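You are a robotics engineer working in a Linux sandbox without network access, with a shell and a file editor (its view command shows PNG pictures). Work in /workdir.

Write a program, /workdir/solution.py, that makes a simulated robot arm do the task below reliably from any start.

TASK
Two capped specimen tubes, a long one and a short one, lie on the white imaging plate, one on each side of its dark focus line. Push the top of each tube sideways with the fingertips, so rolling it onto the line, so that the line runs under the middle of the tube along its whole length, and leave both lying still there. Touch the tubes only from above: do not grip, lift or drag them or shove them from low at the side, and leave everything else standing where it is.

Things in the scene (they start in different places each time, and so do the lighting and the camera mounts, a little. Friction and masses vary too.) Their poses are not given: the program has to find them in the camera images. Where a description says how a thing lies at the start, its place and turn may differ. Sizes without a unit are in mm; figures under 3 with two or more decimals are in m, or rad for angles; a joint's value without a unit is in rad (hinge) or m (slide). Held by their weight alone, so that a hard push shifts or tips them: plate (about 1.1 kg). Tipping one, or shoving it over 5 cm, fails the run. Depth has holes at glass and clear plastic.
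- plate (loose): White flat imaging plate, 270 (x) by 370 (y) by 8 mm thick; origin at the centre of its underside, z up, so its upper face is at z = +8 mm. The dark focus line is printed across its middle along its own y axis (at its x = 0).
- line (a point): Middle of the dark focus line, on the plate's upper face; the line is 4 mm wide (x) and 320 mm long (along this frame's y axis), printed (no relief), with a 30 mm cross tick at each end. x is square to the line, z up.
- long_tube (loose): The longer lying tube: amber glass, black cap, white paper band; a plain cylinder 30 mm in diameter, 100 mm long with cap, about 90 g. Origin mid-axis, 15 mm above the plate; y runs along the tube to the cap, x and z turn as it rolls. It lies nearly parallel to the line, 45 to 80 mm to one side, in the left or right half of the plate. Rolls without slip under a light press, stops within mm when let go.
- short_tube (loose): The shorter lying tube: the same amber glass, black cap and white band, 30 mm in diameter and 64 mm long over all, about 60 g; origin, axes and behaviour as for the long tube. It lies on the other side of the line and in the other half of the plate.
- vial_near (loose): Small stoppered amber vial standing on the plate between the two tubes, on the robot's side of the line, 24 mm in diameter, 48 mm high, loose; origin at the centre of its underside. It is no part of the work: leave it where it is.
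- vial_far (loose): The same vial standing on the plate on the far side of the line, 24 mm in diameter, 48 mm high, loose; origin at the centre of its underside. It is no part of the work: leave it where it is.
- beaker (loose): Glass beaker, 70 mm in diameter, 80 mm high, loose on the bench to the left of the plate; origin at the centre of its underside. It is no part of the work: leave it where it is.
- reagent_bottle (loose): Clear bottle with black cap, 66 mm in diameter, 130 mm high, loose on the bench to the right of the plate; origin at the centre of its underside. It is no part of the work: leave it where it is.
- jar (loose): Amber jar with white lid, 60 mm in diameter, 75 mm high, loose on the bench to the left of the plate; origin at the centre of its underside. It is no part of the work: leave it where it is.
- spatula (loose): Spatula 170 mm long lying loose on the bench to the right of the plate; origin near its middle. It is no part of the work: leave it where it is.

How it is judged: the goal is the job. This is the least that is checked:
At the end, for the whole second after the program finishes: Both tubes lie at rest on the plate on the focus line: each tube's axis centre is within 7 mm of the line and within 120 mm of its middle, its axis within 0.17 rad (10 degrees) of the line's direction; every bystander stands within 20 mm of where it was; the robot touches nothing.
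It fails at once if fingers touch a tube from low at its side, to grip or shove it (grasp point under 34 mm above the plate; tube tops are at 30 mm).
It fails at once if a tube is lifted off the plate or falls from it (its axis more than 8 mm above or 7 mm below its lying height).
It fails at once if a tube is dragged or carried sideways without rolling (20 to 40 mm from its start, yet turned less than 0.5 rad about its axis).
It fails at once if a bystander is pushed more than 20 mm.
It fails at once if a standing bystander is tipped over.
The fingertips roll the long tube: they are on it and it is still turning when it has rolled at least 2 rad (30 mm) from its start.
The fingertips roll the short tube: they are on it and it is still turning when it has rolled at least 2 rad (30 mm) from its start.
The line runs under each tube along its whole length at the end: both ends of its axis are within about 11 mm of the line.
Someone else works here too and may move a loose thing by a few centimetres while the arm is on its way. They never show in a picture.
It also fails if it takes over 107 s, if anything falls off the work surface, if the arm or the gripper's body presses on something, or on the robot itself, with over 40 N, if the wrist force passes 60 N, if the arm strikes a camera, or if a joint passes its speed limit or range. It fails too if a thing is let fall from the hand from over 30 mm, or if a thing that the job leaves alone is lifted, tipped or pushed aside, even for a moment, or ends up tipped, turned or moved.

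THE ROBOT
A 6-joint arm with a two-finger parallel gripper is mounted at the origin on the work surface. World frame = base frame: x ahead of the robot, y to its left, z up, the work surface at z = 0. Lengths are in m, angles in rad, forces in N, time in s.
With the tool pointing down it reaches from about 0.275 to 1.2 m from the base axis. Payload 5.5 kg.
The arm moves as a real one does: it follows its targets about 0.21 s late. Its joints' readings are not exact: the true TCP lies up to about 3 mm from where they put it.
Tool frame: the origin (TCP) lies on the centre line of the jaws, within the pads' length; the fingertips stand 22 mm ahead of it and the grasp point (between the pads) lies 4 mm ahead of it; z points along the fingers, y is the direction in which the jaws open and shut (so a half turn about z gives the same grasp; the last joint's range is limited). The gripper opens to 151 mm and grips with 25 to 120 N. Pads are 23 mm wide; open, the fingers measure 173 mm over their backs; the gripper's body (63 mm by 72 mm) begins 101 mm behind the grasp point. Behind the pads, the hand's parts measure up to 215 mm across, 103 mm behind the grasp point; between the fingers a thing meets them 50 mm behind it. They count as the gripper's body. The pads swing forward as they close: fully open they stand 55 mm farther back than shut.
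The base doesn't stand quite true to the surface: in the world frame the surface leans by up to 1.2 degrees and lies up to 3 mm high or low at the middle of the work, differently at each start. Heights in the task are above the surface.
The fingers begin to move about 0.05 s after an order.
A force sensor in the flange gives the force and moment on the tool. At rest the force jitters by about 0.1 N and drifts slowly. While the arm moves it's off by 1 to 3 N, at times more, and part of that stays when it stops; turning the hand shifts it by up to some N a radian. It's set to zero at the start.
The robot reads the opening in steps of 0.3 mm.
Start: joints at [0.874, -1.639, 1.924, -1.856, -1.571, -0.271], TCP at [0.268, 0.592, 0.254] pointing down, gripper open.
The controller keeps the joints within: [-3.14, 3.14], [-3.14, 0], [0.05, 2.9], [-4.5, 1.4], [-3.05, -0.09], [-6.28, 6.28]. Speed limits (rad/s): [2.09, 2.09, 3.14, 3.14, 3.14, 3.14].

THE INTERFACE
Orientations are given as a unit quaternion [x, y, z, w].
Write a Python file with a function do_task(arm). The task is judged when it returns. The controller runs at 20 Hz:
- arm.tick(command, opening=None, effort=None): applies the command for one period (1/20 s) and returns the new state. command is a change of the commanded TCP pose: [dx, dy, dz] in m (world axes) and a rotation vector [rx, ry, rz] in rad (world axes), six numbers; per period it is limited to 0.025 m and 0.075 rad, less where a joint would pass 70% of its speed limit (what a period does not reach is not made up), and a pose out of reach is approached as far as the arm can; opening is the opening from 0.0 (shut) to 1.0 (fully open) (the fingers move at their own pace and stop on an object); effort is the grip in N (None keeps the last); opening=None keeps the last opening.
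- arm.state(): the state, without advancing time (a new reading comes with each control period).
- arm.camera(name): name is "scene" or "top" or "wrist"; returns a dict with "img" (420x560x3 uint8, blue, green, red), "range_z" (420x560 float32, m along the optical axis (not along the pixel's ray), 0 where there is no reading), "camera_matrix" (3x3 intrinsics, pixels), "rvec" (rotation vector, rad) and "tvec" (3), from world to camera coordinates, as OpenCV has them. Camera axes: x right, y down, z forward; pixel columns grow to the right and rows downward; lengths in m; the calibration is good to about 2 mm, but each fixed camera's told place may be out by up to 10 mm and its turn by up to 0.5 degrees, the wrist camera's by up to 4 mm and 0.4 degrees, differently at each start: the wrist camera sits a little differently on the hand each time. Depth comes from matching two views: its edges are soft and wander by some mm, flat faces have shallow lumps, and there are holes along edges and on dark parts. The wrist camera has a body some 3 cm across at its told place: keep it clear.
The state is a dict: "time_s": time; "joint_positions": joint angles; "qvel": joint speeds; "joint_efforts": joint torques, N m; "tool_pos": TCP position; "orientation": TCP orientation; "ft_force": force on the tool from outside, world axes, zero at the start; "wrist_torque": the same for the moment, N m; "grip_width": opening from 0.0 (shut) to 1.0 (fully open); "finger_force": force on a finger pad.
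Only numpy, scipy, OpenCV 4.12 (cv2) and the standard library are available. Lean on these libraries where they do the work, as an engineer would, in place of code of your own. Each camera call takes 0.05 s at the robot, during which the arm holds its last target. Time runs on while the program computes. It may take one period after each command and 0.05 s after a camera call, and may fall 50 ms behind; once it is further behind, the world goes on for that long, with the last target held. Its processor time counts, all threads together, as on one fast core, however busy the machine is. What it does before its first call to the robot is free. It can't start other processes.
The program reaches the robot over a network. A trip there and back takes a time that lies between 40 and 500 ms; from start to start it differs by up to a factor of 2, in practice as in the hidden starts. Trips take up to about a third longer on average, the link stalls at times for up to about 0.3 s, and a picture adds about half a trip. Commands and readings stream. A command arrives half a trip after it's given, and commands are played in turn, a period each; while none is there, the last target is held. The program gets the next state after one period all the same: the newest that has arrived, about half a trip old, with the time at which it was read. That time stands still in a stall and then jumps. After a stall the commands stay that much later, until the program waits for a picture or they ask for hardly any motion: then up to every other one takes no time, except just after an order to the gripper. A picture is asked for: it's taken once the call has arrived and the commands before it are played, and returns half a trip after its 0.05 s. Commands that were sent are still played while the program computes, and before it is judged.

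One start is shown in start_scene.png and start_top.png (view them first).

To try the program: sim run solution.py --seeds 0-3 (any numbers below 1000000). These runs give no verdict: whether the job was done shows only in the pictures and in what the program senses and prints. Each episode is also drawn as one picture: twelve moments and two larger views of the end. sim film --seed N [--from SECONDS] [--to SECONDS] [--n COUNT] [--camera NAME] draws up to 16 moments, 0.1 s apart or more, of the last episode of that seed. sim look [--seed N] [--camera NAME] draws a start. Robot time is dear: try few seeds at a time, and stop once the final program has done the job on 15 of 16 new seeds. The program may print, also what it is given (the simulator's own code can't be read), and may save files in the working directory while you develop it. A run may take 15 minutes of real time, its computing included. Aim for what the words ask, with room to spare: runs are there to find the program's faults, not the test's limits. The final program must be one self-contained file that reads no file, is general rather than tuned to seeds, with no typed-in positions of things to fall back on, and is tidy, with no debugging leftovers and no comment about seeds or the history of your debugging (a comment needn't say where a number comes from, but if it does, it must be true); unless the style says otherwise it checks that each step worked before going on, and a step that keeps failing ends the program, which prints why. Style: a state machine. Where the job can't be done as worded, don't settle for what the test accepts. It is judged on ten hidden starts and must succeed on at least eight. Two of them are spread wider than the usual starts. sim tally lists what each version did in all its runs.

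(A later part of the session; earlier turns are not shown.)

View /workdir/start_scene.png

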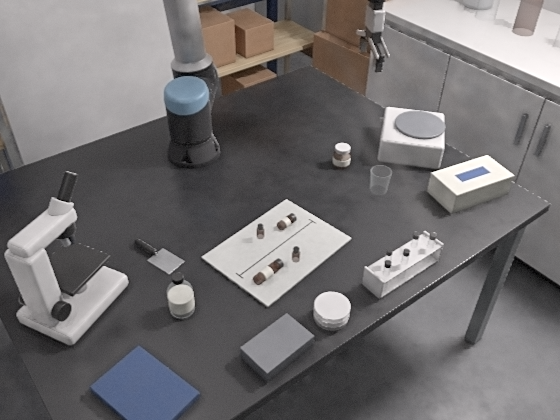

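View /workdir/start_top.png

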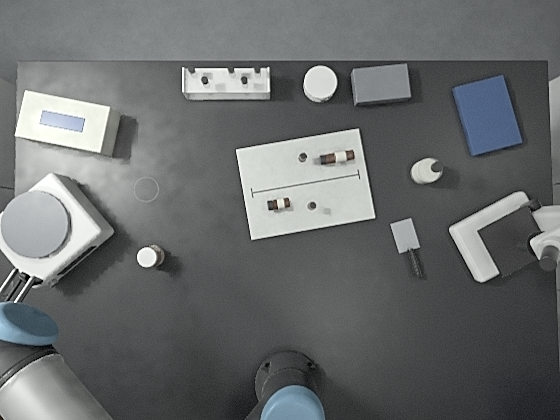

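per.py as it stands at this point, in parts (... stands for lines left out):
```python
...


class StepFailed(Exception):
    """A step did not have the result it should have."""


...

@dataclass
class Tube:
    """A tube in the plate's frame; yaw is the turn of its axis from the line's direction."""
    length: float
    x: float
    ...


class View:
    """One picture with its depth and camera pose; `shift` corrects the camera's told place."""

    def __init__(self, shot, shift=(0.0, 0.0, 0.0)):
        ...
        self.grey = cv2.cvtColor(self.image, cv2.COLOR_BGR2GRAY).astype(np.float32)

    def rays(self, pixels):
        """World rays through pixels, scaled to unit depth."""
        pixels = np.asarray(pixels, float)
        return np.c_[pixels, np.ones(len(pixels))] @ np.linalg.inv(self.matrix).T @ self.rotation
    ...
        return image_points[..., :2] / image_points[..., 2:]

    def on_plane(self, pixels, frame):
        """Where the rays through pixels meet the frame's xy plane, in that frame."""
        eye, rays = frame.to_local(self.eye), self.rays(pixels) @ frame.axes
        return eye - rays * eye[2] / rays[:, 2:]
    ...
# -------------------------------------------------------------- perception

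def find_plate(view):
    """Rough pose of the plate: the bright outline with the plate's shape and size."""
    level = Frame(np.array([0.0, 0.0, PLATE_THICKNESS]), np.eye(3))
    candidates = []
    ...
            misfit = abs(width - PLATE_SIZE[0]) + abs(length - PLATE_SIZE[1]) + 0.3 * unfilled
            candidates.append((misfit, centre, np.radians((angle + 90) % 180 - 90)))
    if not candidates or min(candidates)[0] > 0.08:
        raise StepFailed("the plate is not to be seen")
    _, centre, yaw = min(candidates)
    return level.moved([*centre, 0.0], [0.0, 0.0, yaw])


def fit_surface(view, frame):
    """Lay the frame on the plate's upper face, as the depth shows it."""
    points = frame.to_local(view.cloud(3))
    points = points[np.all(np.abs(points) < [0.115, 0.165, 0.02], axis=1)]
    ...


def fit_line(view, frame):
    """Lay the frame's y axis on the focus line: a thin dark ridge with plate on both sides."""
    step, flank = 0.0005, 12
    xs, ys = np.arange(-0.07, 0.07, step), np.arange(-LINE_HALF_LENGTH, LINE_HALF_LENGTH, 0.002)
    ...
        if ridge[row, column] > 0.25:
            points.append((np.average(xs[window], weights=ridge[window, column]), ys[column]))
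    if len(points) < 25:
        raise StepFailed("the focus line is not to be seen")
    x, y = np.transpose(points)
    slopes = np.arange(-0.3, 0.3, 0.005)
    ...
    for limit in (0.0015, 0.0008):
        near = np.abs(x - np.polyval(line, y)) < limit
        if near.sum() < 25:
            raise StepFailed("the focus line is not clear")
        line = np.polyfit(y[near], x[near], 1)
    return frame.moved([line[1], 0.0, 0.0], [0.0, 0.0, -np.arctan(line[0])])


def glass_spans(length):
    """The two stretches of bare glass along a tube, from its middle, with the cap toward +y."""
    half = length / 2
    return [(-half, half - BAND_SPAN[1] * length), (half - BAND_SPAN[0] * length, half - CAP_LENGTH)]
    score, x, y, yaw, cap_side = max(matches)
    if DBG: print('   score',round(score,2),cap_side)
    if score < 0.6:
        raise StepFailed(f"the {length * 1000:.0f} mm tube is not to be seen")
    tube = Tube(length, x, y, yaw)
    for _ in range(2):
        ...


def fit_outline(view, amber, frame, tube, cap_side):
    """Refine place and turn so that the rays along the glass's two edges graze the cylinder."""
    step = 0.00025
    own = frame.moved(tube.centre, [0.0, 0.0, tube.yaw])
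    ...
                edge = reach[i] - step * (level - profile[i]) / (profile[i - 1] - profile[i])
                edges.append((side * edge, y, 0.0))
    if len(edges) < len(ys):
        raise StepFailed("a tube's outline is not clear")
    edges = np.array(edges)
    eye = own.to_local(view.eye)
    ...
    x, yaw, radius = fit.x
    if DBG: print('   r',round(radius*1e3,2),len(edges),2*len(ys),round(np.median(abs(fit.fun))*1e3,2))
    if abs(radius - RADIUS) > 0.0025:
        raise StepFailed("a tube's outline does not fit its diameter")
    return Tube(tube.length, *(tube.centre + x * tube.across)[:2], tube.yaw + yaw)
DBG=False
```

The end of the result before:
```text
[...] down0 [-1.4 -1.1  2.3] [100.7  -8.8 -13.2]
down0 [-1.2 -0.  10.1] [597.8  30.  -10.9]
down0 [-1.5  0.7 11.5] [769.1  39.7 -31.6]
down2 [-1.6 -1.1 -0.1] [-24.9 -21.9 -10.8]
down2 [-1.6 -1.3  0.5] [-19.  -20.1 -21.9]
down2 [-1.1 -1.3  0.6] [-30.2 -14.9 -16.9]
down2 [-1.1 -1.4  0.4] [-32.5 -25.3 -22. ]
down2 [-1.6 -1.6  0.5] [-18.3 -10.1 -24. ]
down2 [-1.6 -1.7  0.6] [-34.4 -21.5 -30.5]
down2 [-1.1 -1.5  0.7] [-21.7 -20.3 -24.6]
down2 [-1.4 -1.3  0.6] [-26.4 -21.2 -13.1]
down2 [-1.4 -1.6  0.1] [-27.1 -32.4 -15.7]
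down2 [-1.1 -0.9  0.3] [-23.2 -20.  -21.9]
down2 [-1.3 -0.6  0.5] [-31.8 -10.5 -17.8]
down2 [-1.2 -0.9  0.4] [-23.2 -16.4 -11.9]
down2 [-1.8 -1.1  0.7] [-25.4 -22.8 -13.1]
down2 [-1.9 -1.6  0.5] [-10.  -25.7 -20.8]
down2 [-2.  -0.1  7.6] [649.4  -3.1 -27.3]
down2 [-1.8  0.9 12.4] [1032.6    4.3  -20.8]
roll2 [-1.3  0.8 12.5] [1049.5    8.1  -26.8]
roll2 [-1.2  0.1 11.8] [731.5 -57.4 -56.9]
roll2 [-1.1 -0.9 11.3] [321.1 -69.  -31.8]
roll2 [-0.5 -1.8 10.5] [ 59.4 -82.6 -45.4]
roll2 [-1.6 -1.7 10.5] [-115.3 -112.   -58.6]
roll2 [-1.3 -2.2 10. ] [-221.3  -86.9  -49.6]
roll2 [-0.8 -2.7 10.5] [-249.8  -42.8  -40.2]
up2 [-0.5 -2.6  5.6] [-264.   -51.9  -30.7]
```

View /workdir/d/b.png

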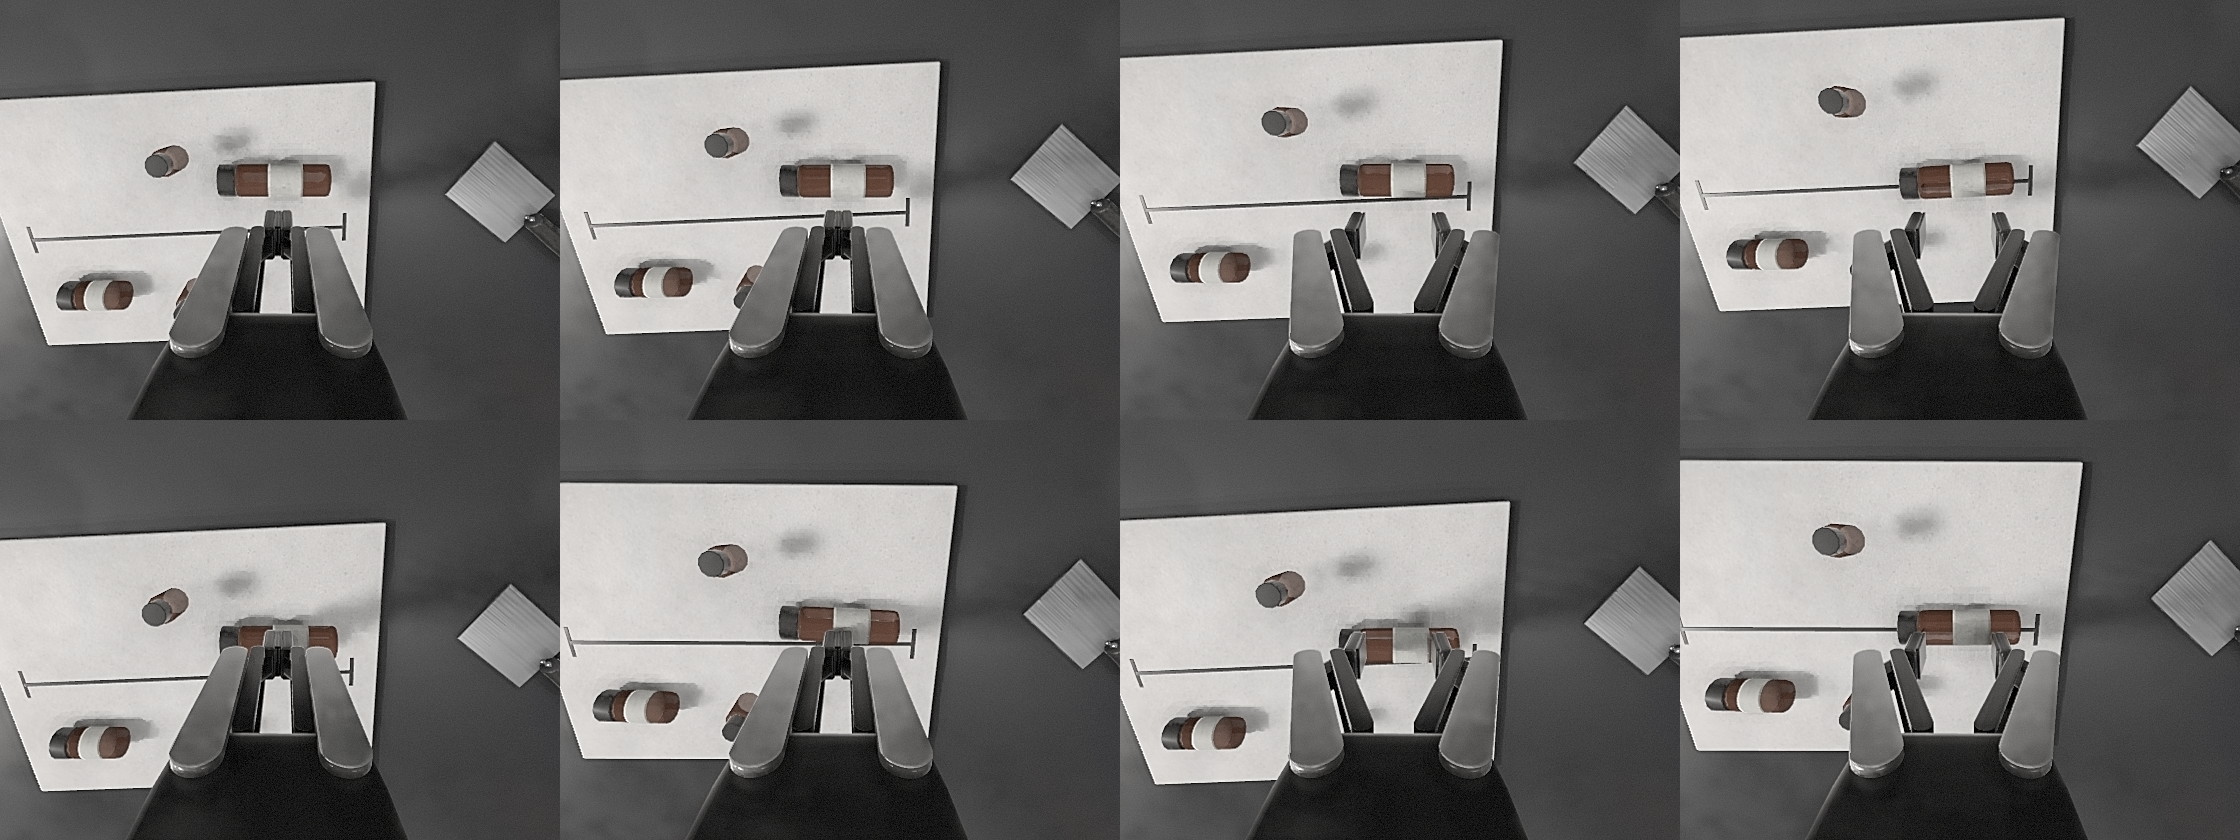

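```bash
cd /workdir; cat > solution.py <<'E'
"""Roll two specimen tubes onto the focus line of the imaging plate.

The fingertips, spread along a tube, press lightly on its top and move sideways. The tube
goes half as far as they do and so runs out from under their flat ends; it is therefore rolled
in short strokes, with a look through the wrist camera after each. Turning the hand a little
during a stroke steers the tube parallel to the line.

LOCATE -> SURVEY -> INSPECT -> PRESS -> ROLL -> INSPECT -> ... -> SURVEY -> DONE
A step that fails leads through RECOVER to a fresh survey.
"""
from collections import Counter
from dataclasses import dataclass, replace
from enum import Enum, auto

import cv2
import numpy as np
from scipy.optimize import least_squares
from scipy.spatial.transform import Rotation

# Units: m, rad, N, s.

# The things
PLATE_SIZE = (0.270, 0.370)
PLATE_THICKNESS = 0.008
LINE_HALF_LENGTH = 0.160
RADIUS = 0.015
TUBE_LENGTHS = {"long": 0.100, "short": 0.064}
CAP_LENGTH = 0.016
BAND_SPAN = (0.46, 0.76)        # the paper band, in shares of the length from the cap's end
VIAL_RADIUS = 0.012
VIAL_HEIGHT = 0.048

# The robot
PERIOD = 0.05
FULL_OPENING = 0.151
TIP_AHEAD = 0.022               # shut fingertips ahead of the TCP
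FINGER_LINK = 0.080             # radius of the arc on which the fingers open
FINGER_FACE = 0.0105            # the fingers' side toward the camera, from the tool's axis
STIFFNESS = 9500.0              # of the arm pressing on a tube, N/m

# The work; heights are those of the fingertips above the plate
FINGER_GAPS = {"long": 0.053, "short": 0.030}
SURVEY_PLACE = (-0.07, 0.0, 0.23)
LOOK_HEIGHT = 0.060             # clears the vials
LOOK_SETBACK = 0.020            # keeps the fingers from hiding the tube
HOVER = 0.004                   # above a tube's top
FIRST_DOUBT = 0.007             # in the height of a tube's top, before any touch
LATER_DOUBT = 0.002             # the same, once the other tube has been touched
TOUCH_FORCE = 3.0
PRESS_FORCE = 7.0
PRESS_RANGE = (4.0, 11.0)
FORCE_LIMIT = 30.0
MAX_STROKE = 0.021              # travel of the tube in one stroke
STEER_RATE = 3.0                # most turn per travel, rad/m
STEER_STROKE = 0.007            # travel of a stroke made only to steer
AIM_CENTRE = 0.0015             # distances from the line at which a tube is left alone
AIM_ENDS = 0.003
ACCEPT_ENDS = 0.005             # the same after MAX_TRIMS, and in the last check
MAX_TRIMS = 2
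MAX_FAILURES = 3
LAST_STROKE_TIME = 95.0


class StepFailed(Exception):
    """A step did not have the result it should have."""


class GiveUp(Exception):
    """The job cannot be finished."""


# ---------------------------------------------------------------- geometry

@dataclass
class Frame:
    """A pose. The plate's has its origin on the line, y along the line and z out of the plate."""
    origin: np.ndarray
    axes: np.ndarray

    def to_world(self, points):
        return self.origin + np.asarray(points) @ self.axes.T

    def to_local(self, points):
        return (np.asarray(points) - self.origin) @ self.axes

    def moved(self, shift, rotvec):
        return Frame(self.to_world(shift), self.axes @ Rotation.from_rotvec(rotvec).as_matrix())


@dataclass
class Tube:
    """A tube in the plate's frame; yaw is the turn of its axis from the line's direction."""
    length: float
    x: float
    y: float
    yaw: float

    @property
    def centre(self):
        return np.array([self.x, self.y, RADIUS])

    @property
    def across(self):
        return np.array([np.cos(self.yaw), np.sin(self.yaw), 0.0])

    @property
    def end_error(self):
        """Distance from the line of the worse end of the axis."""
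        return abs(self.x) + abs(np.sin(self.yaw)) * self.length / 2

    def __str__(self):
        return f"{self.x * 1000:+.1f} mm and {np.degrees(self.yaw):+.1f} deg off the line"


class View:
    """One picture with its depth and camera pose; `shift` corrects the camera's told place."""

    def __init__(self, shot, shift=(0.0, 0.0, 0.0)):
        self.image = shot["img"]
        self.depth = shot["range_z"]
        self.matrix = np.asarray(shot["camera_matrix"], float)
        self.rotation = cv2.Rodrigues(np.asarray(shot["rvec"], float))[0]
        self.eye = -self.rotation.T @ np.ravel(shot["tvec"]) + shift
        self.grey = cv2.cvtColor(self.image, cv2.COLOR_BGR2GRAY).astype(np.float32)

    def rays(self, pixels):
        """World rays through pixels, scaled to unit depth."""
        pixels = np.asarray(pixels, float)
        return np.c_[pixels, np.ones(len(pixels))] @ (np.linalg.inv(self.matrix).T @ self.rotation)

    def pixels(self, points):
        image_points = (points - self.eye) @ (self.matrix @ self.rotation).T
        return image_points[..., :2] / image_points[..., 2:]

    def on_plane(self, pixels, frame):
        """Where the rays through pixels meet the frame's xy plane, in that frame."""
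        eye, rays = frame.to_local(self.eye), self.rays(pixels) @ frame.axes
        return eye - rays * eye[2] / rays[:, 2:]

    def cloud(self, frame, step):
        """The point, in the frame, of every step-th pixel; one without depth is at the camera."""
        rows, columns = np.indices(self.depth.shape)[:, ::step, ::step]
        rays = self.rays(np.c_[columns.ravel(), rows.ravel()]).reshape(*rows.shape, 3)
        return frame.to_local(self.eye + rays * self.depth[::step, ::step, None])

    def resample(self, layer, frame, xs, ys, z):
        """An image layer as it falls on the frame's grid xs (rows) by ys (columns) at height z."""
        grid = np.stack(np.broadcast_arrays(xs[:, None], ys[None, :], z), axis=-1)
        where = self.pixels(frame.to_world(grid)).astype(np.float32)
        return cv2.remap(layer, where, None, cv2.INTER_LINEAR)

    def tones(self, plate):
        """Each pixel's redness and brightness, both relative to the plate's white."""
        colour = self.image.astype(np.float32)
        xs, ys = np.linspace(-0.11, 0.11, 30), np.linspace(-0.15, 0.15, 40)
        samples = self.resample(colour, plate, xs, ys, 0.0).reshape(-1, 3)
        brightness = samples.sum(1)
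        white = np.median(samples[brightness >= 0.85 * np.percentile(brightness, 90)], axis=0)
        blue, green, red = cv2.split(colour / np.maximum(white, 1))
        return red - (blue + green) / 2, green


# -------------------------------------------------------------- perception

def find_plate(view):
    """Rough pose of the plate: the bright outline with the plate's shape and size."""
    level = Frame(np.array([0.0, 0.0, PLATE_THICKNESS]), np.eye(3))
    candidates = []
    for threshold in range(80, 250, 10):
        bright = (view.grey > threshold).astype(np.uint8)
        for contour in cv2.findContours(bright, cv2.RETR_EXTERNAL, cv2.CHAIN_APPROX_NONE)[0]:
            if len(contour) < 200:
                continue
            outline = view.on_plane(contour[:, 0], level)[:, :2].astype(np.float32)
            centre, (width, length), angle = cv2.minAreaRect(outline)
            if width > length:
                width, length, angle = length, width, angle + 90
            unfilled = 1 - cv2.contourArea(outline) / max(width * length, 1e-9)
            misfit = abs(width - PLATE_SIZE[0]) + abs(length - PLATE_SIZE[1]) + 0.3 * unfilled
            candidates.append((misfit, centre, np.radians((angle + 90) % 180 - 90)))
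    if not candidates or min(candidates)[0] > 0.08:
        raise StepFailed("the plate is not to be seen")
    _, centre, yaw = min(candidates)
    return level.moved([*centre, 0.0], [0.0, 0.0, yaw])


def find_mount_error(view, tool):
    """The shift of the wrist camera, in the tool's frame, that puts the shut fingers in place."""
    points = view.cloud(tool, 1).reshape(-1, 3)
    face = points[np.all(np.abs(points - [FINGER_FACE, 0, 0.004]) < [0.009, 0.02, 0.009], axis=1)]
    if len(face) < 60:
        raise StepFailed("the fingers are not to be seen")
    x, y, _ = np.median(face, axis=0)
    return np.array([FINGER_FACE - x, -y, 0.0])


def fit_surface(view, frame):
    """Lay the frame on the plate's upper face, as the depth shows it."""
    points = view.cloud(frame, 3).reshape(-1, 3)
    points = points[np.all(np.abs(points) < [0.115, 0.165, 0.025], axis=1)]
    if len(points) < 500:
        raise StepFailed("there is too little depth on the plate")
    design = np.c_[points[:, :2], np.ones(len(points))]
    plane = np.array([0.0, 0.0, np.median(points[:, 2])])
    for limit in (0.005, 0.003, 0.002, 0.002):
        near = np.abs(points[:, 2] - design @ plane) < limit
        plane = np.linalg.lstsq(design[near], points[near, 2], rcond=None)[0]
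    return frame.moved([0.0, 0.0, plane[2]], [plane[1], -plane[0], 0.0])


def fit_line(view, frame):
    """Lay the frame's y axis on the focus line: a thin dark ridge with plate on both sides."""
    flank = 12
    xs = np.arange(-0.07, 0.07, 0.0005)
    ys = np.arange(-LINE_HALF_LENGTH, LINE_HALF_LENGTH, 0.002)
    grey = view.resample(view.grey, frame, xs, ys, 0.0)
    beside = np.minimum(np.roll(grey, flank, 0), np.roll(grey, -flank, 0))
    ridge = np.clip((beside - grey) / (beside + 1), 0, None)
    ridge[beside < 0.6 * np.percentile(grey, 90)] = 0
    ridge[:flank] = ridge[-flank:] = 0
    points = []
    for column, row in enumerate(cv2.blur(ridge, (1, 7)).argmax(0)):
        if ridge[row, column] > 0.25:
            window = slice(row - 8, row + 9)
            points.append((np.average(xs[window], weights=ridge[window, column]), ys[column]))
    if len(points) < 25:
        raise StepFailed("the focus line is not to be seen")
    x, y = np.transpose(points)
    slopes = np.arange(-0.3, 0.3, 0.005)
    offsets = x - slopes[:, None] * y
    votes = (np.abs(offsets[:, ::3, None] - offsets[:, None, :]) < 0.001).sum(2)
    i, j = np.unravel_index(votes.argmax(), votes.shape)
    line = (slopes[i], offsets[i, 3 * j])
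    for limit in (0.0015, 0.0008):
        near = np.abs(x - np.polyval(line, y)) < limit
        if near.sum() < 25:
            raise StepFailed("the focus line is not clear")
        line = np.polyfit(y[near], x[near], 1)
    return frame.moved([line[1], 0.0, 0.0], [0.0, 0.0, -np.arctan(line[0])])


def glass_spans(length):
    """The two stretches of bare glass along a tube, from its middle, with the cap toward +y."""
    half = length / 2
    return [(-half, half - BAND_SPAN[1] * length),
            (half - BAND_SPAN[0] * length, half - CAP_LENGTH)]


def find_tube(view, plate, length, near=None, apart_from=None):
    """Match a tube's pattern of amber glass and dark cap, anywhere on the plate or near a tube."""
    step, rows, columns = 0.001, 26, 58
    if near is None:
        xs, ys = np.arange(-0.16, 0.16, step), np.arange(-0.23, 0.23, step)
    else:
        xs, ys = near.x + np.arange(-0.08, 0.08, step), near.y + np.arange(-0.11, 0.11, step)
    redness, brightness = view.tones(plate)
    amber = np.clip((view.resample(redness, plate, xs, ys, RADIUS) - 0.03) / 0.05, 0, 1)
    dark = np.clip((0.8 - view.resample(brightness, plate, xs, ys, RADIUS)) / 0.15, 0, 1)
    if apart_from is not None:
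        amber[:, np.abs(ys - apart_from.y) < apart_from.length / 2 + 0.005] = 0
    u, v = np.mgrid[-rows:rows + 1, -columns:columns + 1] * step
    total = cv2.matchTemplate(amber, np.ones(u.shape, np.float32), cv2.TM_CCORR)
    matches = []
    for yaw in (-0.2, 0.0, 0.2):
        within = np.abs(u * np.cos(yaw) + v * np.sin(yaw)) < RADIUS
        for cap_side in (1, -1):
            along = cap_side * (v * np.cos(yaw) - u * np.sin(yaw))
            glass = np.float32(sum(within & (along > a) & (along < b)
                                   for a, b in glass_spans(length)))
            cap = np.float32(within & (along > length / 2 - CAP_LENGTH) & (along < length / 2))
            overlap = 2 * cv2.matchTemplate(amber, glass, cv2.TM_CCORR) / (total + glass.sum())
            capped = cv2.matchTemplate(dark, cap, cv2.TM_CCORR) / cap.sum()
            _, score, _, (column, row) = cv2.minMaxLoc(overlap * (0.7 + 0.3 * capped))
            matches.append((score, xs[row + rows], ys[column + columns], yaw, cap_side))
    score, x, y, yaw, cap_side = max(matches)
    if score < 0.55:
        raise StepFailed(f"the {length * 1000:.0f} mm tube is not to be seen")
    tube = Tube(length, x, y, yaw)
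    for _ in range(2):
        tube = fit_outline(view, redness, plate, tube, cap_side)
    return tube


def fit_outline(view, redness, plate, tube, cap_side):
    """Refine place and turn so that the rays along the glass's two edges graze the cylinder."""
    step = 0.00025
    own = plate.moved(tube.centre, [0.0, 0.0, tube.yaw])
    ys = np.concatenate([cap_side * np.arange(a + 0.003, b - 0.003, 0.001)
                         for a, b in glass_spans(tube.length)])
    reach = np.arange(0.007, 0.026, step)
    edges = []
    for side in (1, -1):
        for y, profile in zip(ys, view.resample(redness, own, side * reach, ys, 0.0).T):
            level = np.percentile(profile[:24], 70) / 2
            outside = np.flatnonzero(profile < level)
            if level > 0.03 and len(outside) and outside[0] > 0:
                i = outside[0]
                edge = reach[i] - step * (level - profile[i]) / (profile[i - 1] - profile[i])
                edges.append((side * edge, y, 0.0))
    if len(edges) <= len(ys):
        raise StepFailed("a tube's outline is not clear")
    edges = np.array(edges)
    eye = own.to_local(view.eye)

    def gaps(guess):
        x, yaw, radius = guess
        normals = np.cross([-np.sin(yaw), np.cos(yaw), 0.0], eye - edges)
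        return np.abs(normals @ (eye - [x, 0.0, 0.0])) / np.linalg.norm(normals, axis=1) - radius

    x, yaw, radius = least_squares(gaps, [0.0, 0.0, RADIUS], loss="cauchy", f_scale=0.0004,
                                   x_scale=[1, 30, 1]).x
    if abs(radius - RADIUS) > 0.0025:
        raise StepFailed("a tube's outline does not fit its diameter")
    return Tube(tube.length, *(tube.centre + x * tube.across)[:2], tube.yaw + yaw)


def find_vials(view, plate):
    """Places of the vials in view: patches of depth at the height of their stoppers."""
    points = view.cloud(plate, 2)
    tops = np.all(np.abs(points - [0.0, 0.0, VIAL_HEIGHT]) < [0.135, 0.185, 0.005], axis=2)
    tops = cv2.morphologyEx(tops.astype(np.uint8), cv2.MORPH_OPEN, np.ones((4, 4), np.uint8))
    count, labels = cv2.connectedComponents(tops)
    return [points[labels == label, :2].mean(0) for label in range(1, count)]


def blocks(vial, tube):
    """Whether a vial stands where the tube has to roll."""
    reach = RADIUS + VIAL_RADIUS
    return (abs(vial[1] - tube.y) < tube.length / 2 + VIAL_RADIUS - 0.004
            and min(tube.x, -reach) < vial[0] < max(tube.x, reach))


# ------------------------------------------------------------------ motion

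class Hand:
    """Streams smooth motions and keeps the commanded pose, which the readings trail."""

    def __init__(self, arm):
        self.arm = arm
        self.state = arm.state()
        self.position = np.array(self.state["tool_pos"])
        self.rotation = Rotation.from_quat(self.state["orientation"])
        self.gap = 0.0
        self.free_force = 0.0
        self.trail = [self.position]
        self.delays = []

    @property
    def tool(self):
        """The tool's frame as last read."""
        return Frame(np.array(self.state["tool_pos"]),
                     Rotation.from_quat(self.state["orientation"]).as_matrix())

    @property
    def tip_ahead(self):
        """How far the fingertips stand ahead of the TCP; they swing back as they open."""
        return TIP_AHEAD - FINGER_LINK + np.sqrt(FINGER_LINK ** 2 - (self.gap / 2) ** 2)

    @property
    def tip(self):
        """The commanded place midway between the fingertips."""
        return self.position + self.rotation.apply([0.0, 0.0, self.tip_ahead])

    @property
    def force(self):
        """Upward force on the fingers."""
        return self.state["ft_force"][2] - self.free_force

    @property
    def delay(self):
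        """Periods from a command to the reading that shows its effect."""
        return int(np.median(self.delays)) if self.delays else 16

    def tick(self, shift=(0.0, 0.0, 0.0), turn=(0.0, 0.0, 0.0)):
        self.state = self.arm.tick([*shift, *turn], opening=self.gap / FULL_OPENING)
        self.position = self.position + shift
        self.rotation = Rotation.from_rotvec(turn) * self.rotation
        self.trail = [self.position] + self.trail[:40]

    def hold(self, duration):
        for _ in range(round(duration / PERIOD)):
            self.tick()

    def move(self, plate, tip, yaw, speed=0.3, least_time=0.4, guarded=False):
        """Bring the fingertips to a place in the plate's frame, the hand square to the plate."""
        rotation = Rotation.from_matrix(plate.axes) * Rotation.from_euler("xz", [np.pi, yaw])
        shift = plate.to_world(np.add(tip, [0.0, 0.0, self.tip_ahead])) - self.position
        turn = (rotation * self.rotation.inv()).as_rotvec()
        distance = np.linalg.norm(shift)
        duration = max(least_time, distance / speed + 0.3, np.linalg.norm(turn) / 0.6)
        progress = (1 - np.cos(np.linspace(0, np.pi, round(duration / PERIOD) + 1))) / 2
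        for share in np.diff(progress):
            self.tick(shift * share, turn * share)
            if guarded and self.force > FORCE_LIMIT:
                raise StepFailed(f"the fingers met {self.force:.0f} N")
            if distance > 0.2:
                self.time_readings()

    def time_readings(self):
        """In a long move, note how many periods old the command is that the reading matches."""
        if np.linalg.norm(self.state["qvel"]) > 0.2:
            misses = np.linalg.norm(np.array(self.trail) - self.state["tool_pos"], axis=1)
            self.delays.append(misses.argmin())

    def settle(self):
        """Wait until the readings show the arm at rest at its target; returns the mean force."""
        self.hold(self.delay * PERIOD)
        recent = {}
        for _ in range(60):
            self.tick()
            recent[self.state["time_s"]] = (*self.state["tool_pos"], self.force)
            last = np.array(list(recent.values())[-4:])
            if (len(last) == 4 and np.ptp(last[:, :3], axis=0).max() < 0.00025
                    and np.linalg.norm(last[-1, :3] - self.position) < 0.005):
                return last[1:, 3].mean()
        raise StepFailed("the arm does not come to rest at its target")

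    def picture(self, name):
        self.hold(0.35)
        shot = self.arm.camera(name)
        self.tick()
        return shot


# ----------------------------------------------------------- state machine

class State(Enum):
    LOCATE = auto()
    SURVEY = auto()
    INSPECT = auto()
    PRESS = auto()
    ROLL = auto()
    RECOVER = auto()
    DONE = auto()


class Job:
    """Each step does its work, checks the result and returns the next state."""

    def __init__(self, arm):
        self.hand = Hand(arm)
        self.home = self.hand.tip
        self.plate = None
        self.mount_error = None
        self.name = None                # of the tube in hand
        self.tube = None
        self.before_stroke = None       # the tube as it lay before a stroke not yet checked
        self.travel = self.steer = 0.0  # of the planned stroke
        self.trims = 0
        self.top = 2 * RADIUS           # height at which the fingertips meet a tube
        self.doubt = FIRST_DOUBT        # how far off that may be
        self.failures = Counter()

    def run(self):
        steps = {State.LOCATE: self.locate, State.SURVEY: self.survey, State.INSPECT: self.inspect,
                 State.PRESS: self.press, State.ROLL: self.roll, State.RECOVER: self.recover}
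        state = State.LOCATE
        try:
            while state is not State.DONE:
                try:
                    state = steps[state]()
                except StepFailed as failure:
                    self.report(f"{state.name} failed: {failure}")
                    self.failures[state] += 1
                    if self.failures[state] >= MAX_FAILURES:
                        raise GiveUp(f"{state.name} keeps failing: {failure}") from failure
                    state = State.RECOVER
            self.report("done: both tubes lie on the line")
        except GiveUp as reason:
            self.rise()
            self.report(f"stopped: {reason}")

    def report(self, text):
        print(f"{self.hand.state['time_s']:5.1f} s  {text}")

    def rise(self):
        """Lift the fingertips straight up until they are clear of everything on the plate."""
        if self.plate is None:
            return
        x, y, z = self.plate.to_local(self.hand.tip)
        if z < LOOK_HEIGHT - 0.001:
            heading = self.hand.rotation.apply([1.0, 0.0, 0.0]) @ self.plate.axes
            self.hand.move(self.plate, [x, y, LOOK_HEIGHT], np.arctan2(heading[1], heading[0]), 0.15)

    def wrist_view(self):
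        shot = self.hand.picture("wrist")
        if self.mount_error is None:
            self.hand.settle()
            self.mount_error = find_mount_error(View(shot), self.hand.tool)
        return View(shot, self.hand.rotation.apply(self.mount_error))

    def locate(self):
        """Find the plate from above, with the arm out of the way."""
        if self.plate is not None:
            self.hand.move(self.plate, self.plate.to_local(self.home), 0.0)
        self.plate = find_plate(View(self.hand.picture("top")))
        if self.doubt < FIRST_DOUBT:
            self.doubt = LATER_DOUBT
        return State.SURVEY

    def survey(self):
        """Measure the plate, the line and both tubes, and choose a tube that is off the line."""
        self.hand.move(self.plate, SURVEY_PLACE, 0.0)
        view = self.wrist_view()
        self.plate = fit_line(view, fit_surface(view, self.plate))
        long = find_tube(view, self.plate, TUBE_LENGTHS["long"])
        short = find_tube(view, self.plate, TUBE_LENGTHS["short"], apart_from=long)
        self.report(f"survey: long tube {long}, short tube {short}")
        for name, tube in (("long", long), ("short", short)):
            if tube.end_error > ACCEPT_ENDS:
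                self.name, self.tube, self.before_stroke, self.trims = name, tube, None, 0
                self.doubt = max(self.doubt, LATER_DOUBT)
                self.hand.gap = FINGER_GAPS[name]
                return State.INSPECT
        return State.DONE

    def inspect(self):
        """Measure the tube from close by, check the last stroke and plan the next."""
        if self.hand.state["time_s"] > LAST_STROKE_TIME + 4:
            raise GiveUp("time is up")
        x, y, _ = self.tube.centre - LOOK_SETBACK * self.tube.across
        self.hand.move(self.plate, [x, y, LOOK_HEIGHT], self.tube.yaw, speed=0.2)
        view = self.wrist_view()
        self.hand.free_force = self.hand.state["ft_force"][2]
        self.plate = fit_line(view, self.plate)
        tube = self.tube = find_tube(view, self.plate, self.tube.length, near=self.tube)
        self.report(f"{self.name} tube {tube}")

        if self.before_stroke is not None:
            if abs(self.travel) > 0.005 and (tube.x - self.before_stroke.x) / self.travel < 0.4:
                raise StepFailed(f"the {self.name} tube did not roll with the fingers")
            self.before_stroke = None
        ends_limit = AIM_ENDS if self.trims < MAX_TRIMS else ACCEPT_ENDS - 0.001
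        if abs(tube.x) < AIM_CENTRE and tube.end_error < ends_limit:
            return State.SURVEY
        if any(blocks(vial, tube) for vial in find_vials(view, self.plate)):
            raise StepFailed(f"a vial stands in the way of the {self.name} tube")
        if self.hand.state["time_s"] > LAST_STROKE_TIME:
            raise GiveUp(f"time is up with the {self.name} tube {tube}")

        if abs(tube.x) < AIM_CENTRE:
            self.travel = -np.copysign(STEER_STROKE, tube.x)
        else:
            self.travel = -tube.x / np.ceil(abs(tube.x) / MAX_STROKE)
        self.trims += abs(tube.x) <= STEER_STROKE / 2
        most = STEER_RATE * abs(self.travel)
        self.steer = np.clip(-tube.yaw, -most, most)
        return State.PRESS

    def press(self):
        """Set the fingertips on the tube's top, with their flat ends reaching back for the stroke."""
        hand, tube = self.hand, self.tube
        x, y, _ = tube.centre - self.travel / 2 * tube.across
        hand.move(self.plate, [x, y, self.top + max(self.doubt, HOVER)], tube.yaw, speed=0.15)
        lowest = self.top - max(self.doubt, LATER_DOUBT) - PRESS_FORCE / STIFFNESS
        if self.doubt > 0:
            self.feel_top(lowest)
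        height = self.top - PRESS_FORCE / STIFFNESS
        for _ in range(5):
            hand.move(self.plate, [x, y, height], tube.yaw, speed=0.03, least_time=0.2)
            force = hand.settle()
            if PRESS_RANGE[0] < force < PRESS_RANGE[1]:
                self.top, self.doubt = height + force / STIFFNESS, 0.0
                return State.ROLL
            height += (force - PRESS_FORCE) / STIFFNESS
            if height < lowest:
                break
        raise StepFailed(f"no steady light press on the {self.name} tube")

    def feel_top(self, lowest):
        """Creep down, slowly enough for the link's delay, until the force shows the tube."""
        hand = self.hand
        if self.doubt < HOVER:
            x, y, _ = self.plate.to_local(hand.tip)
            hand.move(self.plate, [x, y, self.top + self.doubt], self.tube.yaw)
        resting = hand.settle()
        if resting > PRESS_RANGE[0]:
            raise StepFailed("the fingers touch something above the tube")
        hand.free_force += resting
        step = min(0.0012 / hand.delay, 0.00013)
        while self.plate.to_local(hand.tip)[2] > lowest:
            hand.tick(-step * self.plate.axes[:, 2])
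            if hand.force > TOUCH_FORCE:
                self.top = self.plate.to_local(hand.tool.to_world([0.0, 0.0, hand.tip_ahead]))[2]
                return
        raise StepFailed(f"the {self.name} tube is not under the fingers")

    def roll(self):
        """Move the pressing fingertips twice as far as the tube is to go, stop, and let go."""
        tube = self.tube
        heading = replace(tube, yaw=tube.yaw + self.steer / 2).across
        end = self.plate.to_local(self.hand.tip) + 2 * self.travel * heading
        self.hand.move(self.plate, end, tube.yaw + self.steer, speed=0.035, least_time=0.6,
                       guarded=True)
        self.hand.hold(0.2)
        self.rise()
        x, y, _ = tube.centre + self.travel * heading
        self.before_stroke, self.tube = tube, Tube(tube.length, x, y, tube.yaw + self.steer)
        return State.INSPECT

    def recover(self):
        """Get clear and start afresh, from the overhead picture if the survey is what failed."""
        if self.hand.state["time_s"] > LAST_STROKE_TIME:
            raise GiveUp("no time is left to try again")
        self.rise()
        if self.plate is None or self.failures[State.SURVEY]:
            return State.LOCATE
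        return State.SURVEY


def do_task(arm):
    Job(arm).run()
E
cat > tail.py <<'E'

import pickle,time
class Rec:
    def __init__(s,arm): s.arm=arm; s.log=[]; s.pics=[]; s.tag=''
    def state(s): return s.arm.state()
    def tick(s,c,opening=None,effort=None):
        st=s.arm.tick(c,opening=opening); j=s.job
        s.log.append((s.tag,st,j.hand.position+c[:3],None if j.plate is None else (j.plate.origin,j.plate.axes))); return st
    def camera(s,n):
        c=s.arm.camera(n); j=s.job
        s.pics.append((s.tag,n,c,s.arm.state(),None if j.plate is None else (j.plate.origin,j.plate.axes),j.mount_error,j.name)); return c
def do_task(arm):
    r=Rec(arm); j=r.job=Job(r)
    for n in 'locate survey inspect press roll recover'.split():
        def w(f=getattr(j,n),n=n):
            r.tag=n; i=len(r.log); out=f()
            if n in('press','roll'):
                F=np.array([l[1]['ft_force'][2] for l in r.log[i:]])-j.hand.free_force
                if n=='press': w.__dict__; r.msg='      press %.1fs top %.2f peak %.1f end %.1f'%(len(F)*.05,j.top*1e3,F.max(),F[-1])
                else: k=len(F)-12; print(r.msg,'| roll %.1f F %.1f..%.1f y %.0f'%(j.travel*1e3,F[:k].min(),F[:k].max(),j.tube.y*1e3))
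            return out
        setattr(j,n,w)
    try: j.run()
    finally:
        print('mount',np.round(j.mount_error*1e3,1),'delay',j.hand.delay)
        pickle.dump((r.log,r.pics),open('d/r_%d.pkl'%int(time.time()*1000),'wb'))
E
cat solution.py tail.py > dev.py; sim run dev.py --seeds 1-2
```

```text
seed 1: ran (54.17 s, 0.17 s of it while the program computed)
  peaks (forces smoothed over 0.04 s; joint_speed as a share of its limit): {'wrist_N': 9.02, 'joint_speed': 0.42}
  printed:
      4.1 s  survey: long tube +64.5 mm and -0.4 deg off the line, short tube -68.9 mm and +0.9 deg off the line
      6.3 s  long tube +65.0 mm and -0.5 deg off the line
          press 4.8s top 30.94 peak 9.2 end 7.2 | roll -16.2 F 5.6..7.5 y -116
     14.0 s  long tube +48.6 mm and -0.0 deg off the line
          press 1.5s top 30.92 peak 7.0 end 7.0 | roll -16.2 F 6.6..7.7 y -116
     18.5 s  long tube +32.8 mm and -0.0 deg off the line
          press 1.5s top 30.82 peak 6.4 end 6.4 | roll -16.4 F 5.4..6.8 y -117
     22.9 s  long tube +16.4 mm and +0.2 deg off the line
          press 1.5s top 30.81 peak 7.0 end 7.0 | roll -16.4 F 5.9..7.6 y -117
     27.4 s  long tube -0.3 mm and -0.2 deg off the line
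     29.0 s  survey: long tube -0.5 mm and -0.2 deg off the line, short tube -68.8 mm and +0.4 deg off the line
     30.9 s  short tube -69.0 mm and +0.3 deg off the line
          press 3.8s top 29.82 peak 8.7 end 8.3 | roll 17.2 F 7.0..8.8 y 81
     37.7 s  short tube -51.6 mm and +0.2 deg off the line
          press 1.5s top 29.85 peak 7.7 end 7.7 | roll 17.2 F 7.0..8.2 y 80
     42.2 s  short tube -34.4 mm and -0.0 deg off the line
          press 1.5s top 29.79 peak 6.9 end 6.9 | roll 17.2 F 6.3..7.9 y 80
     46.7 s  short tube -17.1 mm and -0.2 deg off the line
          press 1.5s top 29.92 peak 8.8 end 8.8 | roll 17.1 F 7.9..9.4 y 80
     51.2 s  short tube -0.5 mm and +0.1 deg off the line
     52.7 s  survey: long tube -0.7 mm and -0.3 deg off the line, short tube -0.2 mm and -0.4 deg off the line
     52.7 s  done: both tubes lie on the line
    mount [0.9 3.6 0. ] delay 6
seed 2: ran (46.18 s, 0.27 s of it while the program computed)
  peaks (forces smoothed over 0.04 s; joint_speed as a share of its limit): {'wrist_N': 9.78, 'joint_speed': 0.45}
  printed:
      4.1 s  survey: long tube +54.5 mm and -2.6 deg off the line, short tube -58.7 mm and -1.5 deg off the line
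      6.2 s  long tube +54.7 mm and -2.6 deg off the line
          press 5.1s top 30.36 peak 9.6 end 7.4 | roll -18.2 F 6.3..7.9 y -95
     14.4 s  long tube +35.7 mm and -1.4 deg off the line
          press 1.6s top 30.34 peak 7.1 end 6.8 | roll -17.8 F 5.9..7.7 y -95
     19.0 s  long tube +17.6 mm and -1.1 deg off the line
          press 1.5s top 30.24 peak 6.7 end 6.7 | roll -17.6 F 6.3..7.5 y -95
     23.6 s  long tube -0.7 mm and -0.8 deg off the line
     25.2 s  survey: long tube -0.6 mm and -1.0 deg off the line, short tube -58.8 mm and -1.7 deg off the line
     27.1 s  short tube -59.0 mm and -1.7 deg off the line
          press 3.4s top 30.30 peak 8.8 end 7.3 | roll 19.7 F 6.6..8.3 y 95
     33.7 s  short tube -39.4 mm and -0.1 deg off the line
          press 1.5s top 30.29 peak 7.1 end 7.1 | roll 19.7 F 7.2..9.0 y 95
     38.4 s  short tube -20.0 mm and -0.2 deg off the line
          press 1.5s top 30.29 peak 7.4 end 7.4 | roll 20.0 F 7.5..9.7 y 96
     43.1 s  short tube -0.0 mm and -0.2 deg off the line
     44.7 s  survey: long tube -0.6 mm and -1.2 deg off the line, short tube +0.4 mm and -0.4 deg off the line
     44.7 s  done: both tubes lie on the line
    mount [ 2.5 -0.6  0. ] delay 6
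seed 1 drawn, picture: /workdir/pics/film_6_1.png
seed 2 drawn, picture: /workdir/pics/film_6_2.png
2 run
```

View /workdir/pics/film_6_2.png

```bash
cd /workdir; sim run dev.py --seeds 3-6
```

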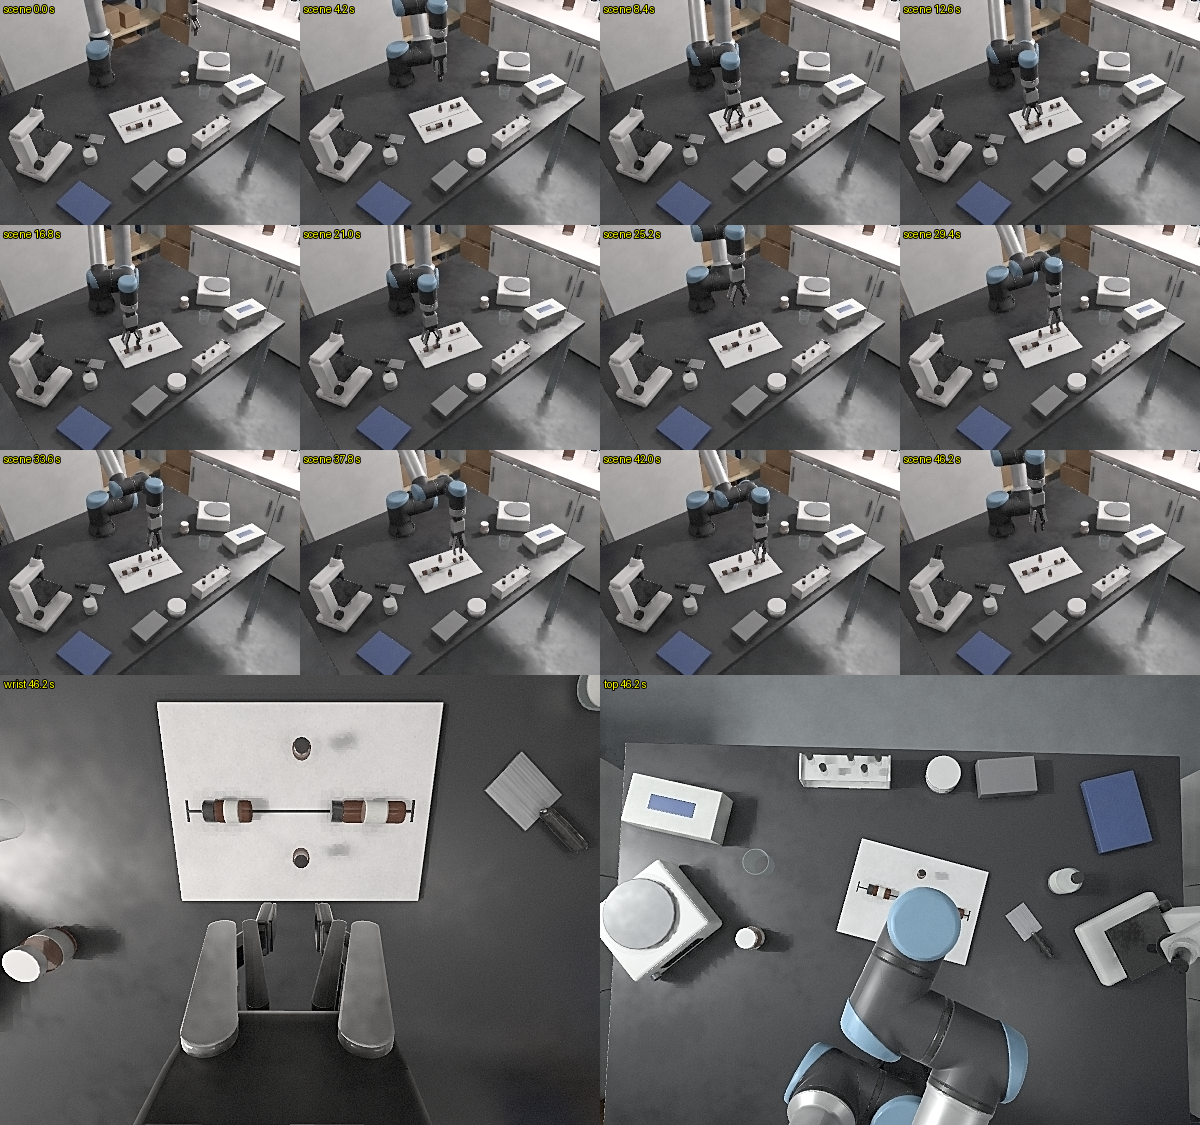

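```text
seed 3: ran (55.87 s, 0.28 s of it while the program computed)
  peaks (forces smoothed over 0.04 s; joint_speed as a share of its limit): {'wrist_N': 9.62, 'joint_speed': 0.4}
  printed:
      4.0 s  survey: long tube +70.6 mm and -2.0 deg off the line, short tube -76.5 mm and +0.0 deg off the line
      6.2 s  long tube +71.1 mm and -2.0 deg off the line
          press 5.5s top 29.14 peak 9.3 end 7.8 | roll -17.8 F 5.6..7.9 y -93
     14.7 s  long tube +52.7 mm and -0.1 deg off the line
          press 1.5s top 29.06 peak 6.6 end 6.6 | roll -17.6 F 5.0..7.2 y -94
     19.2 s  long tube +35.6 mm and -0.0 deg off the line
          press 1.5s top 28.98 peak 6.5 end 6.5 | roll -17.8 F 5.1..7.0 y -94
     23.8 s  long tube +17.2 mm and +0.0 deg off the line
          press 1.5s top 28.95 peak 7.1 end 7.1 | roll -17.2 F 5.7..7.9 y -94
     28.3 s  long tube +0.8 mm and +0.0 deg off the line
     29.9 s  survey: long tube +0.5 mm and -0.1 deg off the line, short tube -76.4 mm and +0.3 deg off the line
     31.8 s  short tube -76.3 mm and +0.2 deg off the line
          press 3.9s top 27.58 peak 8.7 end 7.6 | roll 19.1 F 7.5..8.9 y 102
     38.9 s  short tube -57.1 mm and +0.6 deg off the line
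          press 1.5s top 27.59 peak 7.2 end 7.2 | roll 19.0 F 7.5..9.3 y 102
     43.5 s  short tube -37.7 mm and -0.6 deg off the line
          press 1.5s top 27.65 peak 7.8 end 7.8 | roll 18.9 F 8.2..9.8 y 102
     48.1 s  short tube -20.1 mm and +0.2 deg off the line
          press 1.5s top 27.78 peak 8.3 end 8.3 | roll 20.1 F 8.4..10.4 y 102
     52.8 s  short tube -0.3 mm and -0.4 deg off the line
     54.4 s  survey: long tube +0.3 mm and -0.1 deg off the line, short tube -0.3 mm and -0.5 deg off the line
     54.4 s  done: both tubes lie on the line
    mount [-0.7  1.3  0. ] delay 6
seed 4: ran (51.48 s, 0.24 s of it while the program computed)
  peaks (forces smoothed over 0.04 s; joint_speed as a share of its limit): {'wrist_N': 10.56, 'joint_speed': 0.45}
  printed:
      4.2 s  survey: long tube +75.1 mm and -1.8 deg off the line, short tube -58.5 mm and -0.1 deg off the line
      6.5 s  long tube +75.5 mm and -2.0 deg off the line
          press 4.2s top 33.04 peak 10.1 end 8.1 | roll -18.9 F 6.0..8.3 y -93
     13.8 s  long tube +56.2 mm and +0.1 deg off the line
          press 1.6s top 32.83 peak 5.5 end 5.5 | roll -18.7 F 3.6..5.9 y -93
     18.5 s  long tube +37.8 mm and +0.0 deg off the line
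          press 1.6s top 32.78 peak 7.0 end 7.0 | roll -18.9 F 5.4..7.5 y -93
     23.2 s  long tube +18.6 mm and +0.1 deg off the line
          press 1.6s top 32.67 peak 6.4 end 6.4 | roll -18.6 F 4.3..6.8 y -93
     27.9 s  long tube +0.1 mm and +0.1 deg off the line
     29.6 s  survey: long tube +0.6 mm and -0.1 deg off the line, short tube -58.6 mm and +0.0 deg off the line
     31.6 s  short tube -58.4 mm and -0.0 deg off the line
          press 4.0s top 31.50 peak 10.3 end 7.4 | roll 19.5 F 7.0..9.1 y 95
     38.8 s  short tube -39.1 mm and +0.2 deg off the line
          press 1.6s top 31.61 peak 8.3 end 8.3 | roll 19.6 F 8.0..10.5 y 95
     43.6 s  short tube -20.4 mm and -0.3 deg off the line
          press 1.5s top 31.61 peak 7.3 end 7.3 | roll 20.4 F 7.3..9.4 y 95
     48.4 s  short tube +0.2 mm and +0.0 deg off the line
     50.0 s  survey: long tube +0.4 mm and -0.4 deg off the line, short tube +0.5 mm and -0.1 deg off the line
     50.0 s  done: both tubes lie on the line
    mount [-1.   0.4  0. ] delay 7
seed 5: ran (49.97 s, 0.18 s of it while the program computed)
  peaks (forces smoothed over 0.04 s; joint_speed as a share of its limit): {'wrist_N': 10.76, 'joint_speed': 0.46}
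  printed:
      4.2 s  survey: long tube -78.1 mm and -2.4 deg off the line, short tube +46.7 mm and -1.7 deg off the line
      6.2 s  long tube -78.3 mm and -2.6 deg off the line
          press 4.1s top 32.77 peak 9.6 end 7.3 | roll 19.6 F 6.2..8.1 y 94
     13.6 s  long tube -57.9 mm and -0.2 deg off the line
          press 1.5s top 32.84 peak 8.0 end 7.7 | roll 19.3 F 6.6..8.2 y 94
     18.3 s  long tube -39.8 mm and +0.1 deg off the line
          press 1.5s top 32.77 peak 6.8 end 6.8 | roll 19.9 F 5.6..7.6 y 94
     23.1 s  long tube -19.3 mm and -0.0 deg off the line
          press 1.5s top 32.79 peak 7.3 end 7.2 | roll 19.3 F 7.4..8.5 y 94
     27.8 s  long tube -0.7 mm and -0.1 deg off the line
     29.5 s  survey: long tube -0.7 mm and -0.2 deg off the line, short tube +46.7 mm and -1.7 deg off the line
     31.5 s  short tube +46.9 mm and -1.5 deg off the line
          press 3.4s top 33.36 peak 11.2 end 8.9 | roll -15.6 F 7.0..9.2 y -87
     37.9 s  short tube +30.4 mm and -0.1 deg off the line
          press 1.6s top 33.28 peak 6.8 end 6.8 | roll -15.2 F 5.9..7.3 y -87
     42.4 s  short tube +14.6 mm and -0.2 deg off the line
          press 1.6s top 33.22 peak 6.9 end 6.9 | roll -14.6 F 5.4..7.4 y -87
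     46.9 s  short tube +1.2 mm and +0.3 deg off the line
     48.5 s  survey: long tube -0.8 mm and -0.2 deg off the line, short tube +1.2 mm and +0.4 deg off the line
     48.5 s  done: both tubes lie on the line
    mount [-3.1 -0.2  0. ] delay 7
seed 6: ran (51.87 s, 0.19 s of it while the program computed)
  peaks (forces smoothed over 0.04 s; joint_speed as a share of its limit): {'wrist_N': 11.26, 'joint_speed': 0.46}
  printed:
      4.0 s  survey: long tube -45.2 mm and -0.9 deg off the line, short tube +68.7 mm and +2.0 deg off the line
      6.0 s  long tube -45.3 mm and -1.0 deg off the line
          press 6.5s top 26.78 peak 10.1 end 7.7 | roll 15.1 F 6.5..8.4 y 103
     15.6 s  long tube -30.5 mm and -0.1 deg off the line
          press 1.5s top 26.73 peak 7.1 end 7.1 | roll 15.2 F 6.8..8.2 y 103
     20.1 s  long tube -14.9 mm and +0.1 deg off the line
          press 1.5s top 26.82 peak 8.1 end 7.9 | roll 14.9 F 7.7..9.9 y 103
     24.7 s  long tube -0.6 mm and +0.0 deg off the line
     26.4 s  survey: long tube -0.9 mm and +0.1 deg off the line, short tube +68.7 mm and +2.3 deg off the line
     28.5 s  short tube +69.0 mm and +2.1 deg off the line
          press 3.1s top 28.19 peak 11.3 end 8.5 | roll -17.3 F 5.7..8.8 y -96
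     34.7 s  short tube +51.1 mm and -0.2 deg off the line
          press 1.6s top 28.07 peak 6.0 end 5.9 | roll -17.0 F 4.0..6.4 y -96
     39.4 s  short tube +34.2 mm and +0.2 deg off the line
          press 1.6s top 27.92 peak 5.7 end 5.7 | roll -17.1 F 4.3..6.6 y -96
     44.1 s  short tube +16.9 mm and +0.0 deg off the line
          press 1.6s top 27.93 peak 7.5 end 7.5 | roll -16.9 F 5.0..8.2 y -96
     48.8 s  short tube +0.5 mm and +0.2 deg off the line
     50.4 s  survey: long tube -0.6 mm and -0.0 deg off the line, short tube +0.4 mm and +0.1 deg off the line
     50.4 s  done: both tubes lie on the line
    mount [-0.8 -0.7  0. ] delay 7
seed 3 drawn, picture: /workdir/pics/film_10_3.png
seed 4 drawn, picture: /workdir/pics/film_10_4.png
seed 5 drawn, picture: /workdir/pics/film_10_5.png
seed 6 drawn, picture: /workdir/pics/film_10_6.png
4 run
```

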